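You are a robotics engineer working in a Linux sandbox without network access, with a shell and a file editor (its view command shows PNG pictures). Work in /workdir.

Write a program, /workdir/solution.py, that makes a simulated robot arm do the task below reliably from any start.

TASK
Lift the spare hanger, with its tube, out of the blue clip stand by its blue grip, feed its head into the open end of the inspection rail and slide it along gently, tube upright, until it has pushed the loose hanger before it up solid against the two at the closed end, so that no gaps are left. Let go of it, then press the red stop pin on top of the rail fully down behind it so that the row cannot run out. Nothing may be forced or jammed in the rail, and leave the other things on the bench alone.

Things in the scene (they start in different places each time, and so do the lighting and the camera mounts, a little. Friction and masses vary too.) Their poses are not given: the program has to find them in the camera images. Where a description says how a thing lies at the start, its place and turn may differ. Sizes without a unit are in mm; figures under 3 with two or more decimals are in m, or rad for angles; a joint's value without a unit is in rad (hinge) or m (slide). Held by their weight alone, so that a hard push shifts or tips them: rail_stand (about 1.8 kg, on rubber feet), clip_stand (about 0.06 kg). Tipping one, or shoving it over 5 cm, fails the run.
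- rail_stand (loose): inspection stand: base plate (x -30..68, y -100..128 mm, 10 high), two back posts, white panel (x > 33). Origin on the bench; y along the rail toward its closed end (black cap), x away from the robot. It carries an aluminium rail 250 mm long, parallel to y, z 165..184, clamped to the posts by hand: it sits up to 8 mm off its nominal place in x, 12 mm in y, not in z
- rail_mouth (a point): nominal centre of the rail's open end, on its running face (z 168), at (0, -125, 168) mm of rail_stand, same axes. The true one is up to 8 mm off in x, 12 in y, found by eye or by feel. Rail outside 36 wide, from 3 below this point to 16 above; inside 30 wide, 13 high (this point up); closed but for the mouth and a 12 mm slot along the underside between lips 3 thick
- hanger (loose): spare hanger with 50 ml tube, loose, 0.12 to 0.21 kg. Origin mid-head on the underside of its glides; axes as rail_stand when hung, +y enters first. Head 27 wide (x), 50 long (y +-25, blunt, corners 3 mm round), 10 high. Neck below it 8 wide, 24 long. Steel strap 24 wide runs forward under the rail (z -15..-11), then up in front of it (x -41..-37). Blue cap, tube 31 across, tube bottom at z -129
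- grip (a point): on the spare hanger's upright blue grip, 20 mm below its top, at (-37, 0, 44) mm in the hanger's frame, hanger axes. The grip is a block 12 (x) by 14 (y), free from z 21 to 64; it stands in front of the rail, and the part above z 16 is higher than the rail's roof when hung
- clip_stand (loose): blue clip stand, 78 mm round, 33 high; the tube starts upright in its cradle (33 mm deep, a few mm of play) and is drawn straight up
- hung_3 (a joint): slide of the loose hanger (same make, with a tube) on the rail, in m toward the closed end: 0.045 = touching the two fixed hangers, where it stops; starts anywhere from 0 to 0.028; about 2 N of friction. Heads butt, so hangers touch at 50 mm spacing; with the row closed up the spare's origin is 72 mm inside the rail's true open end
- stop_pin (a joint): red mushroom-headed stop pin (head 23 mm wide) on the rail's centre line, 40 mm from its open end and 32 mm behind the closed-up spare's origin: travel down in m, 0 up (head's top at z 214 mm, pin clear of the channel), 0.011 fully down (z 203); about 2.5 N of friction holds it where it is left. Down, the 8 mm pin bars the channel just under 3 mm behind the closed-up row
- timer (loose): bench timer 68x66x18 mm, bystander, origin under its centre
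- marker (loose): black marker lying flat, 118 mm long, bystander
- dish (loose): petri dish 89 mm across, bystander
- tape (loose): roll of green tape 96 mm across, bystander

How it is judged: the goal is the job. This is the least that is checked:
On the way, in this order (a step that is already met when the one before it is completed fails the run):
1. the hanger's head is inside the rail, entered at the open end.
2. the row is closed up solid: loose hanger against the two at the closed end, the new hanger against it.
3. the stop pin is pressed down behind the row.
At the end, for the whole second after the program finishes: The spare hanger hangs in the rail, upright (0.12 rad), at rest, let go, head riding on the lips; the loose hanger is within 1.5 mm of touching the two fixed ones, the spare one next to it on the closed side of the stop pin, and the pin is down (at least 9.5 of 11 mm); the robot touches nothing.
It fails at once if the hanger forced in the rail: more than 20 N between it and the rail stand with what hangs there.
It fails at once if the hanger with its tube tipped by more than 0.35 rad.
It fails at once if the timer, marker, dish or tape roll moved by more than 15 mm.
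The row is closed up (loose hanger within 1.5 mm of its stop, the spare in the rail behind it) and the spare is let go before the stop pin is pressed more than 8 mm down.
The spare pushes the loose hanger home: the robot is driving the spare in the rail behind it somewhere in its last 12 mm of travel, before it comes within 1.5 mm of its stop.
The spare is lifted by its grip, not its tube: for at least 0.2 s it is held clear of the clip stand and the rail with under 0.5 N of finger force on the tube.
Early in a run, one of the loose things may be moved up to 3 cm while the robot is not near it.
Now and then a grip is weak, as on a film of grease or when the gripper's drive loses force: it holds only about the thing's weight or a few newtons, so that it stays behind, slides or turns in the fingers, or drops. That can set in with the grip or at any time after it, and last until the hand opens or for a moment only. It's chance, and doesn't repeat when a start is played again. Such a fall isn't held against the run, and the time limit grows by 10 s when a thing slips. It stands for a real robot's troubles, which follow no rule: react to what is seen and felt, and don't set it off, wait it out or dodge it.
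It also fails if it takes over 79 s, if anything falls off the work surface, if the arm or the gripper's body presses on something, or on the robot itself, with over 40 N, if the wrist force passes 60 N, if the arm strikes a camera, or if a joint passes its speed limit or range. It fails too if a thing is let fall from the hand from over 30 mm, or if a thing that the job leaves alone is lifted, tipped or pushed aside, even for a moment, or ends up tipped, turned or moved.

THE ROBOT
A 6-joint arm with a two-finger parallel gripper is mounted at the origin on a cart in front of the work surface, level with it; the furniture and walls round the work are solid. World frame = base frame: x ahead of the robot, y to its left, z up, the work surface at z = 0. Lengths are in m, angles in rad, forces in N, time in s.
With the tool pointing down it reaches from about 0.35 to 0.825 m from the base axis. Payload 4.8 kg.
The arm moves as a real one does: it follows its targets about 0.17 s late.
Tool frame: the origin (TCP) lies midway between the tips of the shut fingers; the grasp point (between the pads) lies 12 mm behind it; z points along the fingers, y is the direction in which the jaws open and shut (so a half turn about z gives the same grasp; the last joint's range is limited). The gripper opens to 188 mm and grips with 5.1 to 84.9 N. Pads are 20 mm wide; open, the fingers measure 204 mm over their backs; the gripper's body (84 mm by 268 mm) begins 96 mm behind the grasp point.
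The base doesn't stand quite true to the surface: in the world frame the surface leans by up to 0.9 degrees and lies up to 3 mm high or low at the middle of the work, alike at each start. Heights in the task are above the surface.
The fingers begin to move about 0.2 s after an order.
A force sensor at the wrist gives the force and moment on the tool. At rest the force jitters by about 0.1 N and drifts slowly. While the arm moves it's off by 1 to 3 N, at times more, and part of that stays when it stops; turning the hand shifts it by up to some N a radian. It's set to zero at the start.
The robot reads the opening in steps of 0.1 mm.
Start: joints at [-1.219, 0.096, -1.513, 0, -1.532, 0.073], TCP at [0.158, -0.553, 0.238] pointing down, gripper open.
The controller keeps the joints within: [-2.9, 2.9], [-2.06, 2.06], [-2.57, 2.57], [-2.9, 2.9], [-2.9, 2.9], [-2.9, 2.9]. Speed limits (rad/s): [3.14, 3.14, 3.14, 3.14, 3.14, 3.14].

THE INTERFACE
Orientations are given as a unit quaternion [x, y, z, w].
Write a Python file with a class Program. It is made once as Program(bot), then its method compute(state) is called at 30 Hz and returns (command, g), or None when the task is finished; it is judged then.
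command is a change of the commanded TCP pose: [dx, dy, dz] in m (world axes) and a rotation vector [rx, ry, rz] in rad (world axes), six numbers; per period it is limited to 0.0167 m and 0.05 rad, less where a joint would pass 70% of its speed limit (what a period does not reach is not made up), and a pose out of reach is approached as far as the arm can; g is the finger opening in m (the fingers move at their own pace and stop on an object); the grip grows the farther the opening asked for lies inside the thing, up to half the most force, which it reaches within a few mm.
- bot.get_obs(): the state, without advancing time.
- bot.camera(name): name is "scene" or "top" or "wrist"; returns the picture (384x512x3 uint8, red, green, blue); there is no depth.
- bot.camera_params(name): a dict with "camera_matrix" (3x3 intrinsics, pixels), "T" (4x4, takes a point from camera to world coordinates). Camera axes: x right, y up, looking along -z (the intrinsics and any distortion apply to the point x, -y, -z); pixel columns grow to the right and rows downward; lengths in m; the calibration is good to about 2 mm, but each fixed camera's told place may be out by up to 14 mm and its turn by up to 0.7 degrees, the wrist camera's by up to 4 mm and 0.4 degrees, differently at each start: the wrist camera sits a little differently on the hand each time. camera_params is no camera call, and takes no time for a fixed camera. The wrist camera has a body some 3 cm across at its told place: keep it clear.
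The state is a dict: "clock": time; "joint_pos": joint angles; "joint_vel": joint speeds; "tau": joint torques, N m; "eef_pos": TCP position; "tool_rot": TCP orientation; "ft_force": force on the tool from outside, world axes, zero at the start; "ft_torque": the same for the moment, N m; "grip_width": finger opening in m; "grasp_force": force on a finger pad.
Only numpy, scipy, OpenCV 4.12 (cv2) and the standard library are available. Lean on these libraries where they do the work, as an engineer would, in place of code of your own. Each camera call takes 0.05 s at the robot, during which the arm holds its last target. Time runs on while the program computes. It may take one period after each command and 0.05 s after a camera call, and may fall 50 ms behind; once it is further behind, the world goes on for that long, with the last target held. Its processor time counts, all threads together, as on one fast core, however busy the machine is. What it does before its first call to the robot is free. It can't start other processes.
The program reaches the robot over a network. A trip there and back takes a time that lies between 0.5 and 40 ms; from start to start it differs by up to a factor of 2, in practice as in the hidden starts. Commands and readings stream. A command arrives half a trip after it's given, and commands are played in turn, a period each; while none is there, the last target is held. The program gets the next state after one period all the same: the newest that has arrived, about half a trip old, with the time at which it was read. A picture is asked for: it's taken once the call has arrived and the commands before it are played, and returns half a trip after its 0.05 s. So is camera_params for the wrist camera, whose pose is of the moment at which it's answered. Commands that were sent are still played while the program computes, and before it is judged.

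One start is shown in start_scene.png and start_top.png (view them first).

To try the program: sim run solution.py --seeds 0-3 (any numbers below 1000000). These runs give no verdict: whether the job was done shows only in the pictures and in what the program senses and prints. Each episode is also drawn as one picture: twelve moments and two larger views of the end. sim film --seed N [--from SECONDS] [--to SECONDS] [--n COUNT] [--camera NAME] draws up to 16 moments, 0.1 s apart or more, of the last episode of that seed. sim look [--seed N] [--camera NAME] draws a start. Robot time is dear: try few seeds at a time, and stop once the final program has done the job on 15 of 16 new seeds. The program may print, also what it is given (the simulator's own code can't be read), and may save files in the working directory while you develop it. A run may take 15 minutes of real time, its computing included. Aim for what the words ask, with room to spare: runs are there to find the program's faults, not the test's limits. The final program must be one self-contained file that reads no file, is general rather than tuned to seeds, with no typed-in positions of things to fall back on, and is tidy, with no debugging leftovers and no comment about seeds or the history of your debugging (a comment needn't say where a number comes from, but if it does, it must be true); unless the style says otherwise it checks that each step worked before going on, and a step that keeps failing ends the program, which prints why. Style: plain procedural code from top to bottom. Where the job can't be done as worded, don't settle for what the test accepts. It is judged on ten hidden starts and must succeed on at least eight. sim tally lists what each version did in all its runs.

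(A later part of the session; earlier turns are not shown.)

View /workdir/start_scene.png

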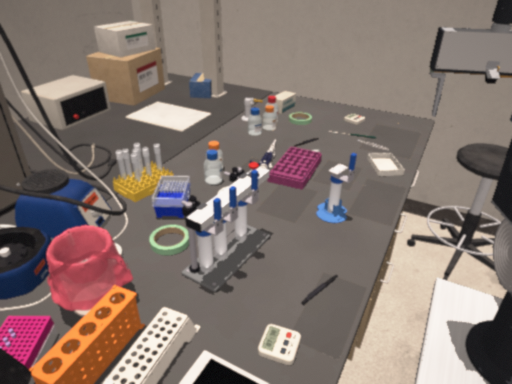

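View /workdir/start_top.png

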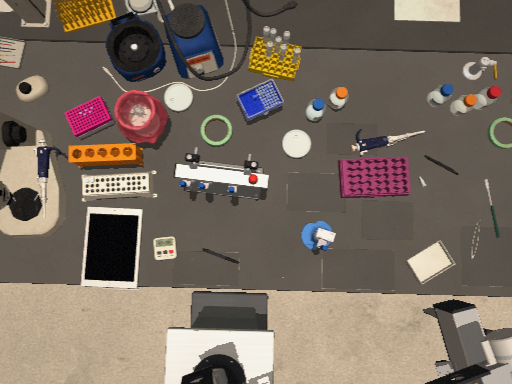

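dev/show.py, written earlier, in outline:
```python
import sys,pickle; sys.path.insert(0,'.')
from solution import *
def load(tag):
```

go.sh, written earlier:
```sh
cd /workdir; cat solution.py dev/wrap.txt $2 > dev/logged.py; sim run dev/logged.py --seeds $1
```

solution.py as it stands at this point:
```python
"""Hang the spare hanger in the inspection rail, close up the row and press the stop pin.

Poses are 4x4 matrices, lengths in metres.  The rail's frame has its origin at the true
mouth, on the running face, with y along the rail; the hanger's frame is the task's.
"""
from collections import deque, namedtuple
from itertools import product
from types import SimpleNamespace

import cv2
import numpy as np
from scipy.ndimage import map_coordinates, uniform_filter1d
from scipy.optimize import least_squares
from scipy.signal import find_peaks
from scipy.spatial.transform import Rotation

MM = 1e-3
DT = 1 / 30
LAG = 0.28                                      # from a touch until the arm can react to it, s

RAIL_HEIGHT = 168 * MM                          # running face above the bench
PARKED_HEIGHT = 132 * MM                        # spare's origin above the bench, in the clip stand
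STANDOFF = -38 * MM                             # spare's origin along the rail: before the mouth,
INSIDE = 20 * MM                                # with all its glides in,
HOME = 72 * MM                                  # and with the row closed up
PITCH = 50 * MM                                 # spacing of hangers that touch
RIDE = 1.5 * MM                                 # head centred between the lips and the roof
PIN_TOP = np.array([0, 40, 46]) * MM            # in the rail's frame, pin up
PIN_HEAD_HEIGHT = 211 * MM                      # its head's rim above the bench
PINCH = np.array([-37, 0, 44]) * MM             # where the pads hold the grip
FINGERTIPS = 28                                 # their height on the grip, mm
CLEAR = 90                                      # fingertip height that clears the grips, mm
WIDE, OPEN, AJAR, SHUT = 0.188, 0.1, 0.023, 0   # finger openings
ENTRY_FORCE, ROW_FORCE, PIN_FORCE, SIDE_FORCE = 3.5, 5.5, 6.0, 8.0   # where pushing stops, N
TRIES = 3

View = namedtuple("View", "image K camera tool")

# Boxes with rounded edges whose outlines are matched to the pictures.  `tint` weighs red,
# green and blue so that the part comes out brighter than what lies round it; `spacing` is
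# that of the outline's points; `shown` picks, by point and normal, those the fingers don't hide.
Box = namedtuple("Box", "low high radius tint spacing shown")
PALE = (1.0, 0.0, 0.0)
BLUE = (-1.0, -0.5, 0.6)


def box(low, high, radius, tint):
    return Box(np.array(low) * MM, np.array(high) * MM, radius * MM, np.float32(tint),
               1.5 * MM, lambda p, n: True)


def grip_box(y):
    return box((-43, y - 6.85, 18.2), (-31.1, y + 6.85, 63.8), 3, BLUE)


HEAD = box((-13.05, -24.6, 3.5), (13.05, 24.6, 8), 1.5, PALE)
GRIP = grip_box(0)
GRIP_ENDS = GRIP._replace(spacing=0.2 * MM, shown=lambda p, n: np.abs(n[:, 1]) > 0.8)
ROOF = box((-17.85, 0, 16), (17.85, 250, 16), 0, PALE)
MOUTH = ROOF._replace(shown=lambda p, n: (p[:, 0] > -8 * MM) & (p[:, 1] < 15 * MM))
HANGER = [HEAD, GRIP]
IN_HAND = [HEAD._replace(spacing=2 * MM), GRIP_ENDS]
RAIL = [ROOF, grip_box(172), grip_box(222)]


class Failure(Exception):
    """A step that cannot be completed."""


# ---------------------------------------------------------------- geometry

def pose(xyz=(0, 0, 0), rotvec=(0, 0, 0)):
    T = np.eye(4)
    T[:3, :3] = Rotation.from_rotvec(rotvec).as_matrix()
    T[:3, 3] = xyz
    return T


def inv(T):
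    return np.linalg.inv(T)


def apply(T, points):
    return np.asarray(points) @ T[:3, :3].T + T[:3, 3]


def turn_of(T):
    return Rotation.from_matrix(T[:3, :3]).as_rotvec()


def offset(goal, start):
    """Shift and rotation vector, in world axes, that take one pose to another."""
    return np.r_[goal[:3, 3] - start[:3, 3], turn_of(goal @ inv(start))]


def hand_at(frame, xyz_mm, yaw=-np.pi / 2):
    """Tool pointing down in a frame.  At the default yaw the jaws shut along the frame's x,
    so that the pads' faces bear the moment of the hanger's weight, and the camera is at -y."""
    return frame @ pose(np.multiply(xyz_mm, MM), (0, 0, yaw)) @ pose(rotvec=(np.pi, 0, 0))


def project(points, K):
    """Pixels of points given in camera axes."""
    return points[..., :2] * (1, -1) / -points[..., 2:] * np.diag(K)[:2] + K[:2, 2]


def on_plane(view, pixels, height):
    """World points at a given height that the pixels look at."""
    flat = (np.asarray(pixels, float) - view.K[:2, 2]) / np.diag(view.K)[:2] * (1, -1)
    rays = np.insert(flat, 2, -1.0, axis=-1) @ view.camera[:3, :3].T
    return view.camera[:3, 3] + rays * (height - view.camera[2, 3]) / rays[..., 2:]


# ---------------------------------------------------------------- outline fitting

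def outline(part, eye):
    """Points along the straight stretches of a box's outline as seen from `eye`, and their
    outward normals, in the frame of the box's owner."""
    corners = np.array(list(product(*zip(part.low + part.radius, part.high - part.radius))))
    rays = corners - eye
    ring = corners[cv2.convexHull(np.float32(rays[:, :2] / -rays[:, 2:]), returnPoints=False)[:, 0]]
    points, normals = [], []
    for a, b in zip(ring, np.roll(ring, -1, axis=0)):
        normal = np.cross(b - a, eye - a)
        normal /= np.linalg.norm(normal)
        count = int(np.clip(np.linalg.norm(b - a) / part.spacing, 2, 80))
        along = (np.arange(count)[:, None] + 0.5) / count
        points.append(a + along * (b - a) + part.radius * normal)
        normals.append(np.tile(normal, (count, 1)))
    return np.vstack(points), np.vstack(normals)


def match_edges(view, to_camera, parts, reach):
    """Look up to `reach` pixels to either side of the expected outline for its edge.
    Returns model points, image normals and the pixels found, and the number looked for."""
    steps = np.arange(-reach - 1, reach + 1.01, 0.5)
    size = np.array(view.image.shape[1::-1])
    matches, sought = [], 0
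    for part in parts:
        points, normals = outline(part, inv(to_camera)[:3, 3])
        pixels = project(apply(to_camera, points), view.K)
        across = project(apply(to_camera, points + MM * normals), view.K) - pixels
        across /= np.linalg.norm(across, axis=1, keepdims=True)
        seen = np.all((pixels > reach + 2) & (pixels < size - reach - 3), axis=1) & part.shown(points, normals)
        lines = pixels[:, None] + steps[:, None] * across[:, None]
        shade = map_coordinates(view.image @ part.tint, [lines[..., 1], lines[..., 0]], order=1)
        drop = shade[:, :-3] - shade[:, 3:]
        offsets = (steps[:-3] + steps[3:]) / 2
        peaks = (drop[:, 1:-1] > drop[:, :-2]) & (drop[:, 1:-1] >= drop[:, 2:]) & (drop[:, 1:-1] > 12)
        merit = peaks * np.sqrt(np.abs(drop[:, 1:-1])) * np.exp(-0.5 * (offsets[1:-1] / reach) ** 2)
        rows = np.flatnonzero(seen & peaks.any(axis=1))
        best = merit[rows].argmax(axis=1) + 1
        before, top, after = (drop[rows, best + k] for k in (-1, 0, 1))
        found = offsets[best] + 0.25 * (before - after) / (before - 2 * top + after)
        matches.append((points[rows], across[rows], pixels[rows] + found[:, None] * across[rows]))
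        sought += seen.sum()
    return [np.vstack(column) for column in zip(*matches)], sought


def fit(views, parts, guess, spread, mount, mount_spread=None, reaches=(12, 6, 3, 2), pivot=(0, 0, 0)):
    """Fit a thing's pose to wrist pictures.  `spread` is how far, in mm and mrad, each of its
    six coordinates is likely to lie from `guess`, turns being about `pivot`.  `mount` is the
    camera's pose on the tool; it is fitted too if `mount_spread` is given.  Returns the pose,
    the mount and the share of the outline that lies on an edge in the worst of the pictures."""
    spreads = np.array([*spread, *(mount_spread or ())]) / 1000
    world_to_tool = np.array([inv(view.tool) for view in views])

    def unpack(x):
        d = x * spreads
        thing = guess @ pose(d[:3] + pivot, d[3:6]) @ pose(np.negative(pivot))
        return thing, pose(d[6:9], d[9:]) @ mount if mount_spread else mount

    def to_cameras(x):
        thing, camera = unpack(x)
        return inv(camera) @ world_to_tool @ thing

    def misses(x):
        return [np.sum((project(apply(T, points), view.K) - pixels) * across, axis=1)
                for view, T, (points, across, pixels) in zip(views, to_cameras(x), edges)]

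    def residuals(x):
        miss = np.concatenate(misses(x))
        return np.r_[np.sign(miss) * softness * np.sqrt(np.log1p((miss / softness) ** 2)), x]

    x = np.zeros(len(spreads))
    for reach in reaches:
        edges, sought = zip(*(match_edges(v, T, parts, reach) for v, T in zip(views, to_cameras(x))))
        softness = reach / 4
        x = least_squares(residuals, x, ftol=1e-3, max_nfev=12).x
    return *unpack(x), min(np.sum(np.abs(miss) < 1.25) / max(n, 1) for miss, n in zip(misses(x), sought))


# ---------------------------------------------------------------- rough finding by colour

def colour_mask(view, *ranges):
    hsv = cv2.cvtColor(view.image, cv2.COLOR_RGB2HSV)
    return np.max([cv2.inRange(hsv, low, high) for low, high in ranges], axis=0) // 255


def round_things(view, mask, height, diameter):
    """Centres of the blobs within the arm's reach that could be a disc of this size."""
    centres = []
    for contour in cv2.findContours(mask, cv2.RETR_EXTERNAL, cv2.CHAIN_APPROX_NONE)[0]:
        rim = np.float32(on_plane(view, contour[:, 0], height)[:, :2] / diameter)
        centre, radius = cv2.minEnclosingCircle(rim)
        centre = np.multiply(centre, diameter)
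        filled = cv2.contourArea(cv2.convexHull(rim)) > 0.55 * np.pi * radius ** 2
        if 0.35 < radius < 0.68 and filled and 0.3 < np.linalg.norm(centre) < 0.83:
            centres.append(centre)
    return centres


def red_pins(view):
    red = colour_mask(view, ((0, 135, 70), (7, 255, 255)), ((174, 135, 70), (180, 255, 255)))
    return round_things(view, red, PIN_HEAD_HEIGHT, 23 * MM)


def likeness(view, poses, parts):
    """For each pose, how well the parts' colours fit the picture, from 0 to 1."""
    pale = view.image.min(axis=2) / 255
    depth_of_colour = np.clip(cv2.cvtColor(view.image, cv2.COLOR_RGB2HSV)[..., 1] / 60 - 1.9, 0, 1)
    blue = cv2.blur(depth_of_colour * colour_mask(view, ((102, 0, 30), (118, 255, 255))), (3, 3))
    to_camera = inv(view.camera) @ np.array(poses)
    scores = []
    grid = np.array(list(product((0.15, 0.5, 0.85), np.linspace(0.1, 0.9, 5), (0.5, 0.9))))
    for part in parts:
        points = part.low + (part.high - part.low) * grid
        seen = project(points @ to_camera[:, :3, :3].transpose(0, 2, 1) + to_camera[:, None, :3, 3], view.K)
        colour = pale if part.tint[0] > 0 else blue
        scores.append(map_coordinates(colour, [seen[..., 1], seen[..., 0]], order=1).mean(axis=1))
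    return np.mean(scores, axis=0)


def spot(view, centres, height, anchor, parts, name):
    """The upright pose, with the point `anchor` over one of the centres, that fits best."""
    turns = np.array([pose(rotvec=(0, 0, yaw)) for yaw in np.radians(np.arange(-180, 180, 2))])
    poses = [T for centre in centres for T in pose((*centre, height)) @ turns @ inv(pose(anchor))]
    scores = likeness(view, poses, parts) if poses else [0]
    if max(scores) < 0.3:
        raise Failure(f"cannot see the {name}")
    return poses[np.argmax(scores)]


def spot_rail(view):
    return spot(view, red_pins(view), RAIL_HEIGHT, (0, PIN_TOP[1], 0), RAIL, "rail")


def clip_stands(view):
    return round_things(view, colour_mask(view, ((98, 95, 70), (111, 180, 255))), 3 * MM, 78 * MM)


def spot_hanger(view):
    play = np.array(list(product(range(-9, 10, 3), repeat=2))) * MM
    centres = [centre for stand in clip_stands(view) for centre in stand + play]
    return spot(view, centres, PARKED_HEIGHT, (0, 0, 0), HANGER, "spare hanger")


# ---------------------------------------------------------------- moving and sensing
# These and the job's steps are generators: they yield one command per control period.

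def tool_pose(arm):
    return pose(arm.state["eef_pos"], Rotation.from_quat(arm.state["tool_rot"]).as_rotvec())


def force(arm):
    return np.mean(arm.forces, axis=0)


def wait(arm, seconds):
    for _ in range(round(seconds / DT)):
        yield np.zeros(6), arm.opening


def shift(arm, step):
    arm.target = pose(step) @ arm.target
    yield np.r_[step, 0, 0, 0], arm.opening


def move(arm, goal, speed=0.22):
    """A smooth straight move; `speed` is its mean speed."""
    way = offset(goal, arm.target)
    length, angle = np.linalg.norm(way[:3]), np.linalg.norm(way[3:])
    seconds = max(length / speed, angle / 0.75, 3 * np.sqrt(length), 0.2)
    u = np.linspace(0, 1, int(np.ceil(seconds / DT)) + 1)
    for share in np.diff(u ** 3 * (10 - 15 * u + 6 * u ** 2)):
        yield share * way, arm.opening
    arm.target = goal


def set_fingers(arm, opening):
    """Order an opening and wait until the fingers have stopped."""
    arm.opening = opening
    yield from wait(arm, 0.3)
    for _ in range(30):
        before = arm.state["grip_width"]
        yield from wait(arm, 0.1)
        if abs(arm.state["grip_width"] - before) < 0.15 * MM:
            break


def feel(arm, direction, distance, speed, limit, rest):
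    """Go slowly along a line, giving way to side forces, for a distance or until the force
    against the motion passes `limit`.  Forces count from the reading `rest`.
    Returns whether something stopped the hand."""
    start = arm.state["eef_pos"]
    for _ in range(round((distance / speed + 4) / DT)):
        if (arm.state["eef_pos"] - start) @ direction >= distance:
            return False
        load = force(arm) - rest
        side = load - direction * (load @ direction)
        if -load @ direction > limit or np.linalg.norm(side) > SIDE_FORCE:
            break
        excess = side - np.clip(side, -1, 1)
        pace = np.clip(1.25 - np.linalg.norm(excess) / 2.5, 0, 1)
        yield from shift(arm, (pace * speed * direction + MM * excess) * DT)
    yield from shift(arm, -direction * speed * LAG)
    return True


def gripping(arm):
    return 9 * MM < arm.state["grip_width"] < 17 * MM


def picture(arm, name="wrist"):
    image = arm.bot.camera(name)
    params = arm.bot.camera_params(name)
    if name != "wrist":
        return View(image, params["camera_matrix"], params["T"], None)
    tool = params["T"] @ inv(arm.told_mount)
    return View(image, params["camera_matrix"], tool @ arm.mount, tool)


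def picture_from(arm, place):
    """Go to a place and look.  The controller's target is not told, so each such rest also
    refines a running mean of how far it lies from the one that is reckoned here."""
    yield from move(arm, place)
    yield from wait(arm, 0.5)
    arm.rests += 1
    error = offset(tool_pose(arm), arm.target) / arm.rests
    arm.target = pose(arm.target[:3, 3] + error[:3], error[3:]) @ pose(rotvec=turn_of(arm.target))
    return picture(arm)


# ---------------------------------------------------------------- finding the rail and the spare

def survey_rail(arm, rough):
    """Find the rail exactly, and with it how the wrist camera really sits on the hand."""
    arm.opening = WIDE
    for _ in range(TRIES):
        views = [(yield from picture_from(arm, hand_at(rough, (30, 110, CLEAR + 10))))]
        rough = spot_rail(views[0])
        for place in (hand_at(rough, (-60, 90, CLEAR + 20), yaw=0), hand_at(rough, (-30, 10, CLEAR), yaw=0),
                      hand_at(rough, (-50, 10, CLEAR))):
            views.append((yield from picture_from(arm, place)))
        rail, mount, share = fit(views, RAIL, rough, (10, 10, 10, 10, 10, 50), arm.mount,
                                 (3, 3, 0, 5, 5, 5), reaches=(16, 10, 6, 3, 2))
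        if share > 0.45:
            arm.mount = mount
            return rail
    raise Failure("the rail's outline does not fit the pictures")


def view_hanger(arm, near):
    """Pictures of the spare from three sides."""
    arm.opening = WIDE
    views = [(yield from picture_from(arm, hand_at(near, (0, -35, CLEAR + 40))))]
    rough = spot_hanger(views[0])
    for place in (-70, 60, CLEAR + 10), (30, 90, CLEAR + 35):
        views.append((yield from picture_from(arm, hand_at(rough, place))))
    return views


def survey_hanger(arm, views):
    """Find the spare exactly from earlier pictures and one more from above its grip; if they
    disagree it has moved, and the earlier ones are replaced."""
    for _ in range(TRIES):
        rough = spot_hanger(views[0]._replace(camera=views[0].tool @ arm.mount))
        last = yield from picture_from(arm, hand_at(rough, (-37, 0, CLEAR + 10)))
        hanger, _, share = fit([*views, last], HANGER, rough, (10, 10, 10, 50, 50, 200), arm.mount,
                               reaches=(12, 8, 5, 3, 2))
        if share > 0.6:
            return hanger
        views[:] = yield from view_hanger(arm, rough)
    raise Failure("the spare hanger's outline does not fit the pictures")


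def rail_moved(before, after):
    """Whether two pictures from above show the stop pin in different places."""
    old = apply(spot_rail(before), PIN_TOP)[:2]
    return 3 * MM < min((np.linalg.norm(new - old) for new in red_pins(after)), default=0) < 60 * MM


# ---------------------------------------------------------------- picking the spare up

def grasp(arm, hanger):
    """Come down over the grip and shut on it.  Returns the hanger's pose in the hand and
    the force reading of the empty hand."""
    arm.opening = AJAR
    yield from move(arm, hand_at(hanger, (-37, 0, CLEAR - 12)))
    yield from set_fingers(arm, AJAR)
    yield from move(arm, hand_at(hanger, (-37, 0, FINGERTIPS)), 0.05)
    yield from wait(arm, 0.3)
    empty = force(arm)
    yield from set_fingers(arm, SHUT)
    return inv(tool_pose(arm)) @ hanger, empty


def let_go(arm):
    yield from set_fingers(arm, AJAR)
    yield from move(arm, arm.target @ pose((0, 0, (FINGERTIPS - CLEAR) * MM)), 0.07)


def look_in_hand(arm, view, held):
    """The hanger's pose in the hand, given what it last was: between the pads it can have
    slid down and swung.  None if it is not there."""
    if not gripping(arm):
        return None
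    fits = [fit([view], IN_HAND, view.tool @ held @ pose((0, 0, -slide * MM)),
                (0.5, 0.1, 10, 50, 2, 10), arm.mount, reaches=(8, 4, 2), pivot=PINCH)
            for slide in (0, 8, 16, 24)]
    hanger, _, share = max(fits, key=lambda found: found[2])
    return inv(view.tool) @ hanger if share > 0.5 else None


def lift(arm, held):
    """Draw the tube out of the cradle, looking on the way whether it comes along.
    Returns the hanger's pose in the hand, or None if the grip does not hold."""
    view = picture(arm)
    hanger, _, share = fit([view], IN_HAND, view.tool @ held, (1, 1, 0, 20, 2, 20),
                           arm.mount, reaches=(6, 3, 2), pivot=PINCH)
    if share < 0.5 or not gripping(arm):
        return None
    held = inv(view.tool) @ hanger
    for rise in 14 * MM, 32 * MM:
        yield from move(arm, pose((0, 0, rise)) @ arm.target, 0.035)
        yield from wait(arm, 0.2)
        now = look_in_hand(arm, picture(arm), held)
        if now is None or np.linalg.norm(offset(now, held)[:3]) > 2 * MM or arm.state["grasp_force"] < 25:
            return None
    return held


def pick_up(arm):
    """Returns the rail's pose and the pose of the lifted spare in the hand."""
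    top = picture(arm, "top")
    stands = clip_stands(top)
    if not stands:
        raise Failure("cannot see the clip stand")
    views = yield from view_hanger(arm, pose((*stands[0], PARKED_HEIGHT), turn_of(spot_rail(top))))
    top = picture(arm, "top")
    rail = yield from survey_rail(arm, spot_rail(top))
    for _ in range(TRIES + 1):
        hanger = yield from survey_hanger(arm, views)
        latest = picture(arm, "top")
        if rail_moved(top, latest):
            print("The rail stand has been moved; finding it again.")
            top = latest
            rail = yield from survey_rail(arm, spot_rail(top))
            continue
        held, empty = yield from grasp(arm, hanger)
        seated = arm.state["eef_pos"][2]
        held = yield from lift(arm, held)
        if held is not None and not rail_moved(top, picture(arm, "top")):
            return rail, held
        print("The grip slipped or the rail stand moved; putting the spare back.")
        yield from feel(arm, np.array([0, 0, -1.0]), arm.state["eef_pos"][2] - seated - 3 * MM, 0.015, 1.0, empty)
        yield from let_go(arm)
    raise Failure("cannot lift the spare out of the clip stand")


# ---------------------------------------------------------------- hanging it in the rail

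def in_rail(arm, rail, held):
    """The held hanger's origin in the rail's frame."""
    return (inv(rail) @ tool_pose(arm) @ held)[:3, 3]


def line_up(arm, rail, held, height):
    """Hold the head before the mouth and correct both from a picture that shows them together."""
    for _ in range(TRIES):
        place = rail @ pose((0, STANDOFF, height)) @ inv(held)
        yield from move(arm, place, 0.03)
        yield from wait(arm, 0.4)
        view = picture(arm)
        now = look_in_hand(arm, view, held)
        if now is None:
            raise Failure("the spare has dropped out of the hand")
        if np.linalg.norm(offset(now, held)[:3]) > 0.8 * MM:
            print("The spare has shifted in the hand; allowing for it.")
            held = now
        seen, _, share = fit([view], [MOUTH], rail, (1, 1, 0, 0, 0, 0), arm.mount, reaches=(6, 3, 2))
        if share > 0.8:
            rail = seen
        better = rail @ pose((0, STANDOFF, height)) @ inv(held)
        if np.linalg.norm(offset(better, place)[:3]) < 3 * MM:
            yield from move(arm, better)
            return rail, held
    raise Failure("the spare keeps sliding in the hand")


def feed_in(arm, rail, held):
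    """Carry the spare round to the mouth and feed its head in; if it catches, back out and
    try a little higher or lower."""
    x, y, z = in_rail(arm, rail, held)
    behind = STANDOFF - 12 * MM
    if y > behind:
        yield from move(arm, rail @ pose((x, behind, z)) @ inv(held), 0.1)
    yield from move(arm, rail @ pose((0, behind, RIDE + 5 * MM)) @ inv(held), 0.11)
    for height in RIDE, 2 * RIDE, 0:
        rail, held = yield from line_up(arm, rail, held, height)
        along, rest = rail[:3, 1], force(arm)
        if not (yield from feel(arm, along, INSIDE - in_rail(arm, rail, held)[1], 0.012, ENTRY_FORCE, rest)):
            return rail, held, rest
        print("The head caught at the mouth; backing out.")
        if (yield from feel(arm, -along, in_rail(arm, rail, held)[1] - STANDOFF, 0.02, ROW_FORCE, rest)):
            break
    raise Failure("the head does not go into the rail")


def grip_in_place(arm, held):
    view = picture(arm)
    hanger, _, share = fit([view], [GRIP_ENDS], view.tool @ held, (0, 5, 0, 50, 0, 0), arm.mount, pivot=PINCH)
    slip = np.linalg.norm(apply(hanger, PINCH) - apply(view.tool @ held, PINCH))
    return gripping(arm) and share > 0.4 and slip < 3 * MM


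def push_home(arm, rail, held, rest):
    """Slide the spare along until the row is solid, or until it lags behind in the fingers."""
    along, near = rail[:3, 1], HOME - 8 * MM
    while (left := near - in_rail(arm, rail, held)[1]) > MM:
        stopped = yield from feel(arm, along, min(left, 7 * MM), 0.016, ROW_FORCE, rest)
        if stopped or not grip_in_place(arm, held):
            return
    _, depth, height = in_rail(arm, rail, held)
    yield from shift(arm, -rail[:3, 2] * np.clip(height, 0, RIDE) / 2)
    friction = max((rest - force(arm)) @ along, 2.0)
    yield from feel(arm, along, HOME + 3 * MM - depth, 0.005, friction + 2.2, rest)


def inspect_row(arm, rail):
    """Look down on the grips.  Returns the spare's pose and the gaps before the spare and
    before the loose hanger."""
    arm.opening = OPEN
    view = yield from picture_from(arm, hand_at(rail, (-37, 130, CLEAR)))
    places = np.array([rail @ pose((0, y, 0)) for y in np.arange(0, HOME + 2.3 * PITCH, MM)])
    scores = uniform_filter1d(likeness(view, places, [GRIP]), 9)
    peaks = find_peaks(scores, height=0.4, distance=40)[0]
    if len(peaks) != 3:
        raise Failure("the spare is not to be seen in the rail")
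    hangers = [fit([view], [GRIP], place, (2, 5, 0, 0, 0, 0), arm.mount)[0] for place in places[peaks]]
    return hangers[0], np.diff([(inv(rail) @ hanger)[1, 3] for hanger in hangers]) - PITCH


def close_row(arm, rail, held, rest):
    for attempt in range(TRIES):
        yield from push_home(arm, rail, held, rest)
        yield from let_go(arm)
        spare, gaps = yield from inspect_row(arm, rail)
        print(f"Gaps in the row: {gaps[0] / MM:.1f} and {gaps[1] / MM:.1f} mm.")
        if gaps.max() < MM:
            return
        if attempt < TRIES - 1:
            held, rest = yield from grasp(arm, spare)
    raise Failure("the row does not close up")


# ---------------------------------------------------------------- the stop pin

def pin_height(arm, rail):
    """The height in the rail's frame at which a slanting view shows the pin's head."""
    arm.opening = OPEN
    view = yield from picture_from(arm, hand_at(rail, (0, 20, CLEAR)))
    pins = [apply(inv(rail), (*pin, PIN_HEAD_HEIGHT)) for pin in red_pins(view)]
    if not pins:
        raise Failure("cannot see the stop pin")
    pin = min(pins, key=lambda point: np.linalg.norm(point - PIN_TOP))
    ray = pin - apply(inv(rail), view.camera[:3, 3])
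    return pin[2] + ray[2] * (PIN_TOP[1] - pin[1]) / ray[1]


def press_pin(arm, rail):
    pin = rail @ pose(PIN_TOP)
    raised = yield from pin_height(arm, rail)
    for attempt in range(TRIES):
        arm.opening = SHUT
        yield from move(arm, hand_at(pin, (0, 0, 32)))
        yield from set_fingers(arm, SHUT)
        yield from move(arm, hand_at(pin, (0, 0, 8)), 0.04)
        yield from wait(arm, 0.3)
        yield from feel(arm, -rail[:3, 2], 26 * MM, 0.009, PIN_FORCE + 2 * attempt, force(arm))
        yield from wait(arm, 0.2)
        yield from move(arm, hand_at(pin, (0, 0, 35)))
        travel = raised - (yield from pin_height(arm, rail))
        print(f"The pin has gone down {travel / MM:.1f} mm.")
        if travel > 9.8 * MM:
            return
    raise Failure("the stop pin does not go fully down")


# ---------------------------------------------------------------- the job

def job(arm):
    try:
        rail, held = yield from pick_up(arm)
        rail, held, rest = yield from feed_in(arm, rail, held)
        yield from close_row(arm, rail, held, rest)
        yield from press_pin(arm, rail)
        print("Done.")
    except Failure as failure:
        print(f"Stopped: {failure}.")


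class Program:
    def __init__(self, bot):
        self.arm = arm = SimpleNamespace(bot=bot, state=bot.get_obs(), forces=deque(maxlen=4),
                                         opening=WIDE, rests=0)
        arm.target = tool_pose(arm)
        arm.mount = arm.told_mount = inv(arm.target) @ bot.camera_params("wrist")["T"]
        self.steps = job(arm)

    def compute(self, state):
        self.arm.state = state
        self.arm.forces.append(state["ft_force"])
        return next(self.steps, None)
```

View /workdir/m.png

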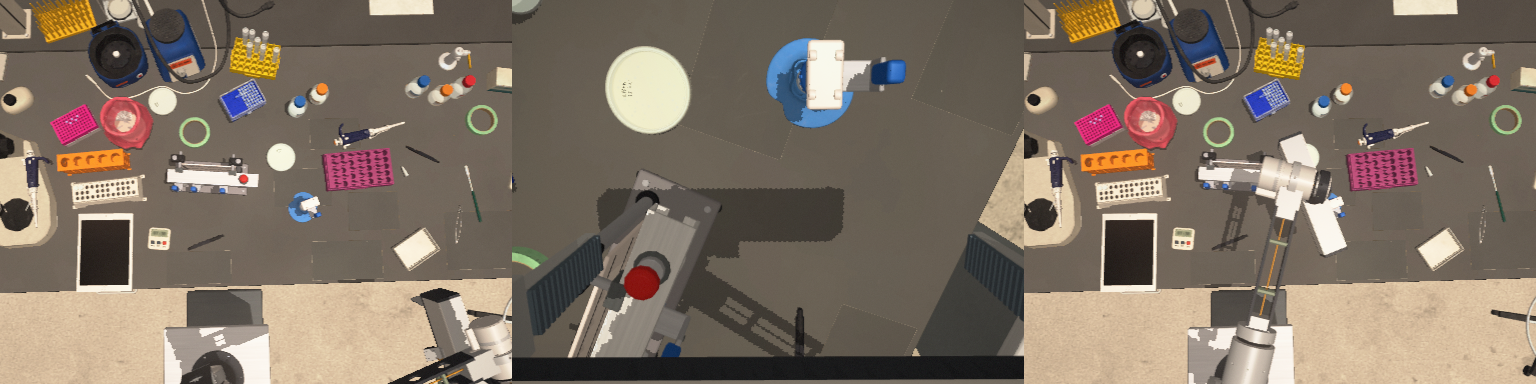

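```bash
cd /workdir; python3 - <<'E'
s=open('solution.py').read()
def rep(a,b):
    global s
    assert a in s,a
    s=s.replace(a,b)
def between(a,b,t):
    global s
    s=s[:s.index(a)]+t+s[s.index(b):]
between("def likeness","    to_camera = inv(view.camera) @ np.array(poses)",'''def blueness(view):
    """Per pixel, from 0 to 1, how like the deep blue of the grips it is."""
    depth = np.clip(cv2.cvtColor(view.image, cv2.COLOR_RGB2HSV)[..., 1] / 60 - 1.9, 0, 1)
    return cv2.blur(np.float32(depth * colour_mask(view, ((102, 0, 30), (118, 255, 255)))), (3, 3))


def likeness(view, poses, parts):
    """For each pose, how well the parts' colours fit the picture, from 0 to 1."""
    pale, blue = view.image.min(axis=2) / 255, blueness(view)
''')
between("def rail_moved","# ---------------------------------------------------------------- picking",'''def rail_moved(rough, before, after):
    """Whether two pictures from above show the grips at the closed end in different places."""
    grips = project(apply(inv(before.camera) @ rough, PINCH + (0, HOME + 2.5 * PITCH, 0)), before.K)
    patch = cv2.getRectSubPix(blueness(before), (60, 60), tuple(grips))
    around = cv2.getRectSubPix(blueness(after), (90, 90), tuple(grips))
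    corner = cv2.minMaxLoc(cv2.matchTemplate(around, patch, cv2.TM_CCORR))[3]
    return np.linalg.norm(np.subtract(corner, 15)) > 1.2


''')
rep('''    views = yield from view_hanger(arm, pose((*stands[0], PARKED_HEIGHT), turn_of(spot_rail(top))))
    top = picture(arm, "top")
    rail = yield from survey_rail(arm, spot_rail(top))''','''    rough = spot_rail(top)
    views = yield from view_hanger(arm, pose((*stands[0], PARKED_HEIGHT), turn_of(rough)))
    top = picture(arm, "top")
    rail = yield from survey_rail(arm, rough)''')
rep("survey_rail(arm, spot_rail(top))","survey_rail(arm, rail)")
rep("rail_moved(top,","rail_moved(rough, top,")
rep("STANDOFF = -38","STANDOFF = -34")
rep("STANDOFF - 12 * MM","STANDOFF - 14 * MM")
rep("(1, 1, 0, 0, 0, 0), arm.mount, reaches=(6, 3, 2)","(1, 1, 0, 0, 0, 0), arm.mount, reaches=(6, 3, 2)")
rep("hand_at(rough, (-37, 0, CLEAR + 10))","hand_at(rough, (-37, 0, CLEAR + 15))")
rep("(-70, 60, CLEAR + 10), (30, 90, CLEAR + 35)","(-70, 60, CLEAR + 20), (30, 90, CLEAR + 35)")
rep("0.009, PIN_FORCE","0.008, PIN_FORCE")
rep("hand_at(pin, (0, 0, 8))","hand_at(pin, (0, 0, 9))")
open('solution.py','w').write(s)
w=open('dev/wrap.txt').read()
w=w.replace("if r is None:","if r is None or 78.5 < state['clock'] < 78.7:").replace("if _VERB or len(views)>1:","if _VERB or len(views)>1 or who=='line_up':")
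w=w.replace("            R = [f","""            weak = [(l[0]['clock'], l[0]['grasp_force']) for l in _D['log'] if any(k in l[3] for k in ('lift','feed_in','push_home')) and l[0]['grasp_force'] < 38]
            if weak: print('WEAK', weak[0], weak[len(weak)//2], weak[-1])
            R = [f""").replace("'grasp', 'lift', 'pick_up/feel', 'feed_in/move', ","'pick_up/feel', ").replace(", *((r[1][:3, 3] * 1e3, turn_of(r[1]) * 1e3) if mount_spread else ())","")
open('dev/wrap.txt','w').write(w)
E
python3 - <<'E'
import sys,glob; sys.path.insert(0,'dev')
from show import *
for f in glob.glob('dev/run_*.pkl'):
    D=pickle.load(open(f,'rb')); T=[View(*v[2]) for v in D['views'] if v[0]=='top']; r=spot_rail(T[0])
    print(f,[bool(rail_moved(r,a,b)) for a,b in zip(T,T[1:])],[np.round(np.array(red_pins(t))*1e3).tolist() for t in T])
E
bash dev/go.sh 10; bash dev/go.sh 13-16
```

```text
dev/run_41159.pkl [True] [[[575.0, -89.0]], []]
dev/run_71665.pkl [True, False, False] [[[519.0, -154.0]], [[511.0, -128.0]], [[511.0, -128.0]], [[511.0, -128.0]]]
dev/run_34739.pkl [True, False, False] [[[629.0, -89.0]], [[644.0, -78.0]], [[644.0, -78.0]], [[644.0, -78.0]]]
dev/run_12562.pkl [True, False, False] [[[600.0, -91.0]], [[588.0, -80.0]], [[588.0, -80.0]], [[588.0, -80.0]]]
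dev/run_546.pkl [True, False, False, False] [[[586.0, -143.0]], [[588.0, -161.0]], [[588.0, -161.0]], [[588.0, -161.0]], [[588.0, -161.0]]]
dev/run_51413.pkl [True, False, False] [[[586.0, -60.0]], [[609.0, -62.0]], [[609.0, -62.0]], [[609.0, -62.0]]]
dev/run_98360.pkl [True, False, False] [[[566.0, -21.0]], [[588.0, -31.0]], [[588.0, -31.0]], [[588.0, -31.0]]]
seed 10: ran (47.59 s, 0.55 s of it while the program computed)
  peaks (forces smoothed over 0.04 s; joint_speed as a share of its limit): {'wrist_N': 9.68, 'joint_speed': 0.46}
  printed:
    15.0 survey_rail [5, 6, 7, 8] d [-4.88 -2.45 -3.48] [  1.51   3.27 -14.35] q 0.74 [ 580.93 -152.7   164.52] [  1.76   3.14 -84.16]
    17.1 survey_hanger [1, 2, 3, 9] d [-0.05  0.77 -2.94] [  0.2    6.67 -11.09] q 0.99 [ 510.99 -281.63  129.06] [ -2.06   6.35 337.99]
    24.7 line_up [15] d [0.16 0.18 0.  ] [ 0. -0.  0.] q 0.91
    Gaps in the row: -0.3 and 0.1 mm.
    The pin has gone down 10.1 mm.
    Done.
    saved 41159 46.0667
       feed_in/feel  25.1-29.8 [-0.6 -0.5 -2.2] [ 0.4  0.3 -1.4] grip 42
       push_home     29.8-35.0 [-0.9 -5.  -2.5] [ 0.4  0.3 -1. ] grip 42
       let_go        35.0-36.5 [-0.9 -6.6 -2. ] [0.7 2.5 0.5] grip 0
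       press_pin     37.8-46.0 [-2.1 -2.3 -1.1] [0.9 1.  9.8] grip 0
seed 10 drawn, picture: /workdir/pics/film_16_10.png
1 run
seed 13: stopped at 11.16 s: the program stopped with an error, or used up its computing time (11.16 s, 0.08 s of it while the program computed)
  peaks (forces smoothed over 0.04 s; joint_speed as a share of its limit): {'wrist_N': 5.9, 'joint_speed': 0.59}
  printed:
    Traceback (most recent call last):
      File "/workdir/dev/logged.py", line 663, in compute
        R = [f[3][0] for f in _D['fits'] if f[0] == 'survey_rail'][-1][:3, :3]
            ~~~~~~~~~~~~~~~~~~~~~~~~~~~~~~~~~~~~~~~~~~~~~~~~~~~~~~^^^^
    IndexError: list index out of range
    Stopped: cannot see the rail.
    saved 43637 11.025
seed 14: ran (49.75 s, 0.51 s of it while the program computed)
  peaks (forces smoothed over 0.04 s; joint_speed as a share of its limit): {'wrist_N': 9.32, 'joint_speed': 0.46}
  printed:
    15.1 survey_rail [5, 6, 7, 8] d [-1.46 -1.75 -1.02] [  1.55   4.38 -28.95] q 0.75 [ 655.63 -119.17  166.98] [  0.68   4.59 180.49]
    17.4 survey_hanger [1, 2, 3, 9] d [-0.97  3.63  0.92] [ -2.18   9.1  121.61] q 0.98 [ 414.24 -244.55  132.92] [ -2.73   8.95 121.62]
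    26.4 line_up [15] d [ 0.12 -0.01 -0.  ] [ 0.  0. -0.] q 0.95
    Gaps in the row: -0.4 and 0.2 mm.
    The pin has gone down 11.0 mm.
    Done.
    saved 91917 48.2667
       feed_in/feel  26.8-31.5 [-0.6 -0.4 -2. ] [ 0.6  0.3 -1.2] grip 42
       push_home     31.6-36.9 [-0.8 -5.2 -2.2] [ 0.3  0.5 -1. ] grip 42
       let_go        36.9-38.4 [-0.9 -6.1 -1.6] [0.9 1.8 0.8] grip 0
       press_pin     39.7-48.2 [-1.2 -2.4 -2.6] [0.8 1.7 9.4] grip 0
seed 15: ran (17.04 s, 0.23 s of it while the program computed)
  peaks (forces smoothed over 0.04 s; joint_speed as a share of its limit): {'wrist_N': 3.63, 'joint_speed': 0.38}
  printed:
    13.9 survey_rail [5, 6, 7, 8] d [-3.77  2.74 -7.67] [ 19.59  -2.37 -31.93] q 0.09 [591.55  26.3  160.33] [  -14.15   -13.76 -2266.05]
    Stopped: cannot see the rail.
    saved 85280 15.5917
seed 16: ran (32.47 s, 0.53 s of it while the program computed)
  peaks (forces smoothed over 0.04 s; joint_speed as a share of its limit): {'wrist_N': 2.88, 'joint_speed': 0.45}
  printed:
    13.2 survey_rail [5, 6, 7, 8] d [ -4.43   5.37 -23.  ] [12.35 -0.78 27.5 ] q 0.10 [ 553.86 -170.53  145.  ] [    1.11   -12.32 -1403.66]
    22.0 survey_rail [9, 10, 11, 12] d [ 1.2  -6.46  1.92] [ 11.11 -13.7    1.75] q 0.04 [ 543.89 -177.31  169.92] [  -12.88   -12.05 -1499.31]
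    30.9 survey_rail [13, 14, 15, 16] d [-0.22 -7.12  9.02] [-4.48 -6.63  5.08] q 0.08 [ 542.95 -174.42  177.02] [   -6.79     4.23 -1530.79]
    Stopped: the rail's outline does not fit the pictures.
    saved 24981 30.8583
seed 13 drawn, picture: /workdir/pics/film_20_13.png
seed 14 drawn, picture: /workdir/pics/film_20_14.png
seed 15 drawn, picture: /workdir/pics/film_20_15.png
seed 16 drawn, picture: /workdir/pics/film_20_16.png
4 run
```

```bash
cd /workdir; python3 - <<'E'
import sys,glob; sys.path.insert(0,'dev')
from show import *
I=[]
for t in 43637,85280,24981,41159:
    D=pickle.load(open(f'dev/run_{t}.pkl','rb')); V=[View(*v[2]) for v in D['views']]
    for v in V[0],V[5]:
        try: r=spot_rail(v); print(t,red_pins(v),r[:3,3],turn_of(r),[likeness(v,[r],[p]) for p in RAIL])
        except Failure as e: print(t,e,red_pins(v))
    I.append(np.vstack([V[0].image,V[5].image]))
cv2.imwrite('m.png',np.hstack(I)[...,::-1])
E
```

View /workdir/m.png

```text
43637 [array([ 0.63, -0.03])] [ 0.6  -0.02  0.17] [-0.   -0.   -2.06] [array([0.46]), array([0.68], dtype=float32), array([0.66], dtype=float32)]
43637 cannot see the rail []
85280 [array([ 0.6 , -0.01])] [ 0.59 -0.05  0.17] [ 0.    0.   -0.24] [array([0.91]), array([0.47], dtype=float32), array([0.43], dtype=float32)]
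85280 [array([0.62, 0.  ])] [0.59 0.03 0.17] [-0.   -0.   -2.23] [array([0.35]), array([0.98], dtype=float32), array([0.], dtype=float32)]
24981 [array([ 0.59, -0.16])] [ 0.58 -0.2   0.17] [ 0.    0.   -0.07] [array([0.9]), array([0.7], dtype=float32), array([0.71], dtype=float32)]
24981 [array([ 0.59, -0.17])] [ 0.55 -0.18  0.17] [ 0.    0.   -1.43] [array([0.44]), array([0.3], dtype=float32), array([0.69], dtype=float32)]
41159 [array([ 0.58, -0.09])] [ 0.57 -0.13  0.17] [ 0.   0.  -0.1] [array([0.85]), array([0.45], dtype=float32), array([0.45], dtype=float32)]
41159 [array([ 0.59, -0.11])] [ 0.59 -0.15  0.17] [ 0.    0.   -0.07] [array([0.72]), array([0.95], dtype=float32), array([0.83], dtype=float32)]
```

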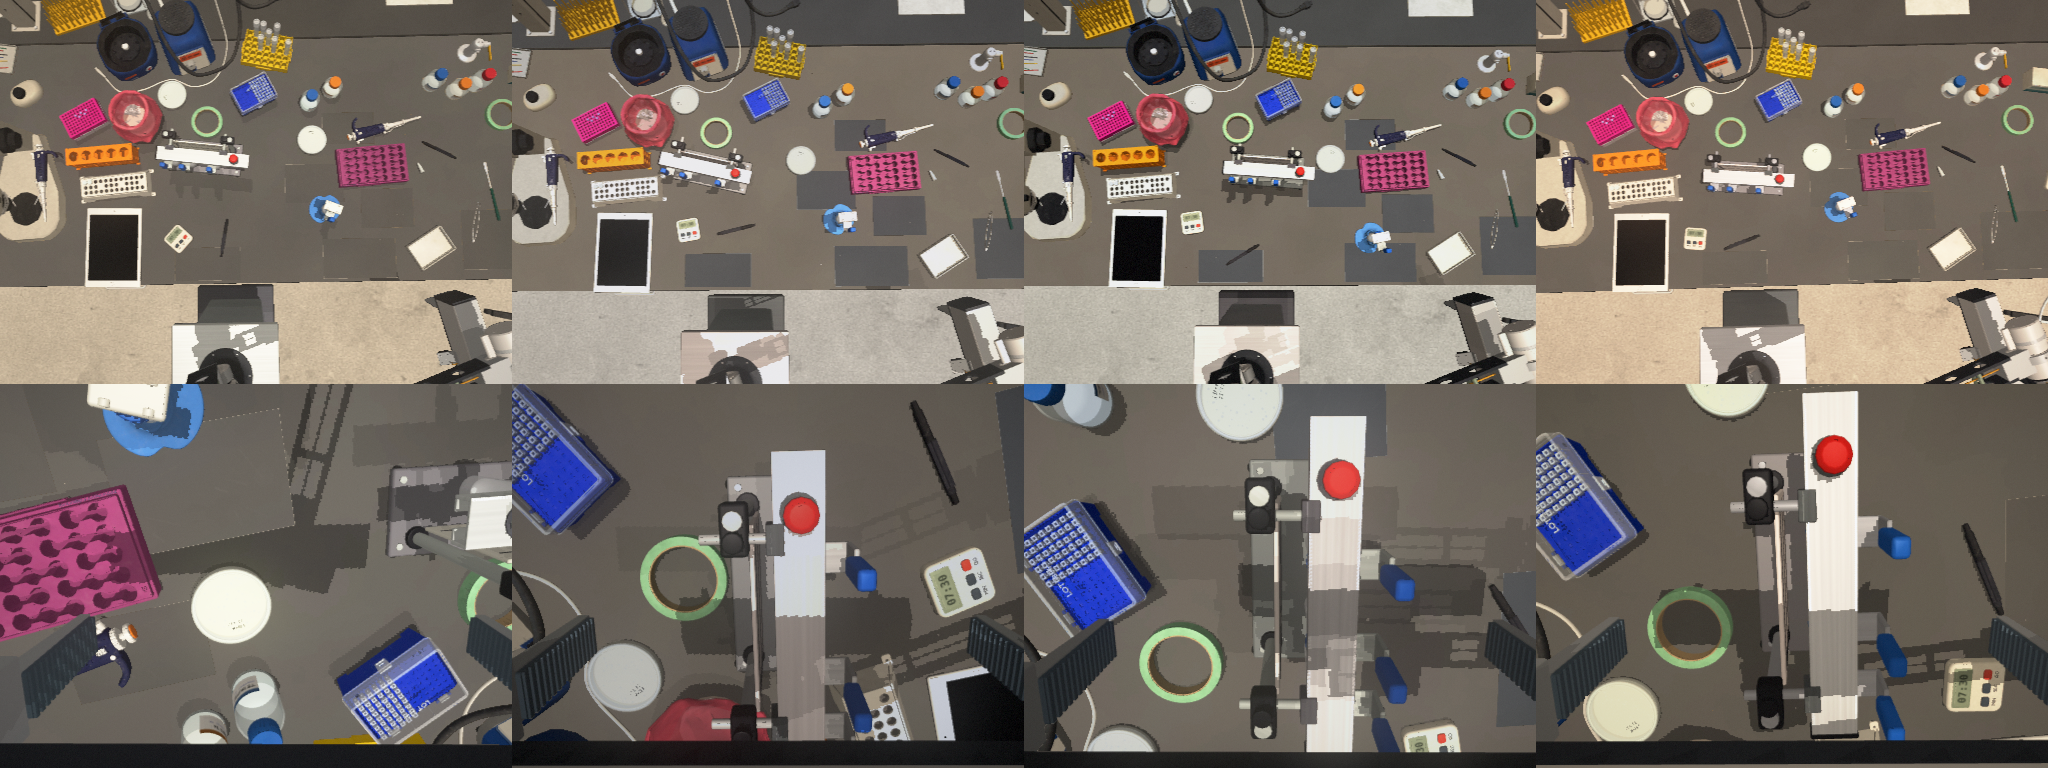

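```bash
cd /workdir; python3 - <<'E'
s=open('solution.py').read()
def rep(a,b):
    global s
    assert a in s,a
    s=s.replace(a,b)
def between(a,b,t):
    global s
    s=s[:s.index(a)]+t+s[s.index(b):]
between("def blueness","def clip_stands",'''def blueness(view):
    """Per pixel, from 0 to 1, how like the deep blue of the grips it is."""
    red, green, blue = cv2.split(cv2.blur(np.float32(view.image), (3, 3)))
    return np.clip(3 * (blue - np.maximum(red, green)) / (blue + 15), 0, 1)


def likeness(view, poses, parts):
    """For each pose, how far the parts' colours stand out from what is beside them, up to 1."""
    pale, blue = view.image.min(axis=2) / 255, blueness(view)
    to_camera = inv(view.camera) @ np.array(poses)

    def mean_at(colour, *axes):
        points = np.array(list(product(*axes, [1])))
        seen = project((points @ to_camera.transpose(0, 2, 1))[..., :3], view.K)
        return map_coordinates(colour, [seen[..., 1], seen[..., 0]], order=1).mean(axis=1)

    scores = []
    for part in parts:
        colour = pale if part.tint[0] > 0 else blue
        xs, ys, zs = (part.low + np.outer(np.linspace(0.1, 0.9, 5), part.high - part.low)).T
        beside = part.low[0] - 8 * MM, part.high[0] + 8 * MM
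        scores.append(mean_at(colour, xs[::2], ys, zs[2::2]) - mean_at(colour, beside, ys, zs[3:4]))
    return np.mean(scores, axis=0)


def spot(view, centres, height, anchor, parts, name, yaws):
    """The upright pose, with the point `anchor` over one of the centres, that fits best."""
    turns = np.array([pose(rotvec=(0, 0, yaw)) for yaw in yaws])
    poses = [T for centre in centres for T in pose((*centre, height)) @ turns @ inv(pose(anchor))]
    scores = likeness(view, poses, parts) if poses else [0]
    if max(scores) < 0.15:
        raise Failure(f"cannot see the {name}")
    return poses[np.argmax(scores)]


def spot_rail(view, yaw=0.0, within=1.1):
    """The rail's x points away from the robot, which bounds its turn."""
    yaws = yaw + np.arange(-within, within, 0.015)
    return spot(view, red_pins(view), RAIL_HEIGHT, (0, PIN_TOP[1], 0), RAIL, "rail", yaws)


''')
rep('''    return spot(view, centres, PARKED_HEIGHT, (0, 0, 0), HANGER, "spare hanger")''','''    yaws = np.arange(-np.pi, np.pi, 0.04)
    return spot(view, centres, PARKED_HEIGHT, (0, 0, 0), HANGER, "spare hanger", yaws)''')
rep("rough = spot_rail(views[0])","rough = spot_rail(views[0], turn_of(rough)[2], 0.4)")
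rep("(30, 110, CLEAR + 10)","(20, 105, CLEAR + 25)")
open('solution.py','w').write(s)
E
mkdir -p dev/tops; for s in $(seq 100 129); do f=$(sim look --seed $s --camera top | cut -d' ' -f2); cp $f dev/tops/$s.png; done
cat > dev/t5.py <<'E'
import sys,glob; sys.path.insert(0,'dev')
from show import *
for f in sorted(glob.glob('dev/run_*.pkl')):
    D=pickle.load(open(f,'rb')); V=[View(*v[2]) for v in D['views']]; new=D['views'][4][0]=='top'
    T=[v for v,w in zip(V,D['views']) if w[0]=='top']
    r=spot_rail(V[0]); print(f,'top %.2f %.2f'%(turn_of(r)[2],likeness(V[0],[r],RAIL)[0]),[int(rail_moved(r,a,b)) for a,b in zip(T,T[1:])],end=' ')
    F={w[0]:w[3] for w in D['fits'][::-1]}
    v=V[5 if new else 1]
    try: w=spot_rail(v,turn_of(r)[2],.4); print('wrist %.2f %.2f'%(turn_of(w)[2],likeness(v,[w],RAIL)[0]),(offset(w,F['survey_rail'][0])*1e3)[[0,1,5]].round(),end=' ')
    except Exception as e: print(e,end=' ')
    v=V[1 if new else 5]; h=spot_hanger(v); print('hanger %.2f %.2f'%(turn_of(h)[2],likeness(v,[h],HANGER)[0]),(offset(h,F['survey_hanger'][0])*1e3)[[0,1,5]].round() if 'survey_hanger' in F else '',end=' ')
    hsv=cv2.cvtColor(v.image,cv2.COLOR_RGB2HSV); m=colour_mask(v,((98,40,70),(111,255,255)))[100:230,180:340]>0; print('S',np.percentile(hsv[100:230,180:340][m][:,1],[10,50,80]),end=' ')
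    for w in D['fits']:
      if w[0]=='inspect_row' and new:
        places=np.array([F['survey_rail'][0]@pose((0,y,0)) for y in np.arange(0,HOME+2.3*PITCH,MM)])
        p=find_peaks(uniform_filter1d(likeness(V[w[1][0]],places,[GRIP]),9),height=.1,distance=40);print(p[0],p[1]['peak_heights'],end='');break
    print()
I=[]
for f in sorted(glob.glob('dev/tops/*')):
    v=V[0]._replace(image=cv2.imread(f)[...,::-1].copy()); r=spot_rail(v); print(f[-7:-4],r[:2,3],turn_of(r)[2].round(2),likeness(v,[r],RAIL),clip_stands(v),len(red_pins(v)))
    I.append(v.image[120:280,130:380,::-1])
cv2.imwrite('m.png',np.vstack([np.hstack(I[i:i+6]) for i in range(0,30,6)]))
E
python3 dev/t5.py
```

View /workdir/m.png

```text
dev/run_12562.pkl top -0.17 0.74 [1, 0, 0] wrist -0.15 0.56 [ 1. -1. 10.] hanger -0.30 0.70 [ -0.  -4. -58.] S [131. 149. 159.] [ 72 121 169] [0.86 0.97 0.99]
dev/run_24981.pkl top -0.08 0.75 [1] wrist -0.06 0.54 [  33.  -39. 1344.] hanger 0.18 0.55  S [122. 136. 142.] 
dev/run_34739.pkl top -0.20 0.72 [1, 0, 0] wrist -0.20 0.79 [-2.  0.  8.] hanger -0.54 0.70 [ 2.  6. 97.] S [136. 149. 153.] 
dev/run_41159.pkl top -0.10 0.67 [1, 0, 0] wrist -0.08 0.72 [5. 2. 9.] hanger 0.30 0.64 [  3.   1. -40.] S [136. 147. 152.] [ 72 120 169] [0.89 0.97 0.99]
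dev/run_43637.pkl top -0.13 0.68 [1] cannot see the rail hanger -0.34 0.60  S [136. 145. 149.] 
dev/run_51413.pkl top -0.07 0.71 [1, 0, 0] wrist -0.05 0.79 [ 1. -0. 18.] hanger 0.02 0.71 [-1.  3. 75.] S [145. 157. 160.] 
dev/run_546.pkl top -0.25 0.71 [1, 0, 0, 0] wrist -0.23 0.78 [-1.  1. 15.] hanger 0.14 0.69 [ 1.  2. 15.] S [140. 152. 156.] 
dev/run_71665.pkl top -0.23 0.72 [1, 0, 0] wrist -0.23 0.45 [-0.  3. 11.] hanger -0.30 0.76 [-1.  3. 25.] S [136. 147. 151.] [ 72 121 170] [0.9  0.97 0.99]
dev/run_85280.pkl top -0.23 0.67 [1] wrist -0.23 0.36 [  18.  -65. 2041.] hanger 0.14 0.67  S [129. 144. 147.] 
dev/run_91917.pkl top 0.19 0.74 [1, 0, 0] wrist 0.19 0.75 [ 0.  2. 15.] hanger 0.06 0.61 [ -0.  -2. -63.] S [113. 134. 140.] [ 72 121 170] [0.86 0.93 0.95]
dev/run_98360.pkl top 0.22 0.69 [1, 0, 0] wrist 0.24 0.76 [-1.  4. 17.] hanger -0.10 0.69 [  1.  -1. -94.] S [111. 129. 133.] 
100 [ 0.53 -0.13] -0.26 [0.56] [array([ 0.44, -0.3 ])] 1
101 [ 0.57 -0.14] -0.01 [0.55] [array([ 0.4 , -0.18])] 1
102 [ 0.61 -0.08] -0.1 [0.63] [array([ 0.46, -0.31])] 1
103 [ 0.55 -0.16] 0.16 [0.58] [array([ 0.38, -0.35])] 1
104 [ 0.59 -0.11] -0.2 [0.73] [array([ 0.47, -0.24])] 1
105 [ 0.61 -0.09] -0.01 [0.67] [array([ 0.46, -0.31])] 1
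106 [ 0.59 -0.11] -0.07 [0.7] [array([ 0.43, -0.24])] 1
107 [ 0.59 -0.19] 0.11 [0.58] [array([ 0.4 , -0.31])] 1
108 [ 0.58 -0.16] -0.13 [0.69] [array([ 0.41, -0.35])] 1
109 [ 0.52 -0.11] -0.13 [0.69] [array([ 0.43, -0.27])] 1
110 [ 0.57 -0.13] -0.05 [0.65] [array([ 0.42, -0.19])] 1
111 [ 0.51 -0.15] 0.08 [0.61] [array([ 0.4 , -0.34])] 1
112 [ 0.53 -0.12] -0.26 [0.63] [array([ 0.39, -0.3 ])] 1
113 [ 0.6  -0.16] 0.01 [0.48] [array([ 0.49, -0.21])] 1
114 [ 0.56 -0.15] 0.07 [0.59] [array([ 0.39, -0.24])] 1
115 [ 0.57 -0.11] 0.13 [0.65] [array([ 0.43, -0.35])] 1
116 [ 0.58 -0.1 ] 0.17 [0.67] [array([ 0.41, -0.27])] 1
117 [ 0.55 -0.15] -0.11 [0.57] [array([ 0.4 , -0.33])] 1
118 [ 0.53 -0.11] -0.19 [0.6] [array([ 0.4 , -0.27])] 1
119 [ 0.54 -0.12] -0.17 [0.68] [array([ 0.44, -0.24])] 1
120 [ 0.58 -0.17] 0.07 [0.59] [array([ 0.4 , -0.27])] 1
121 [ 0.58 -0.13] 0.02 [0.5] [array([ 0.38, -0.26])] 1
122 [ 0.58 -0.14] -0.14 [0.62] [array([ 0.44, -0.28])] 1
123 [ 0.58 -0.18] -0.2 [0.61] [array([ 0.39, -0.22])] 1
124 [ 0.63 -0.09] 0.11 [0.68] [array([ 0.45, -0.28])] 1
125 [ 0.61 -0.1 ] -0.2 [0.64] [array([ 0.41, -0.23])] 1
126 [ 0.56 -0.13] 0.23 [0.65] [array([ 0.45, -0.33])] 1
127 [ 0.54 -0.16] 0.17 [0.56] [array([ 0.43, -0.28])] 1
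128 [ 0.55 -0.08] -0.05 [0.71] [array([ 0.41, -0.22])] 1
129 [ 0.56 -0.18] 0.14 [0.69] [array([ 0.42, -0.29])] 1
```

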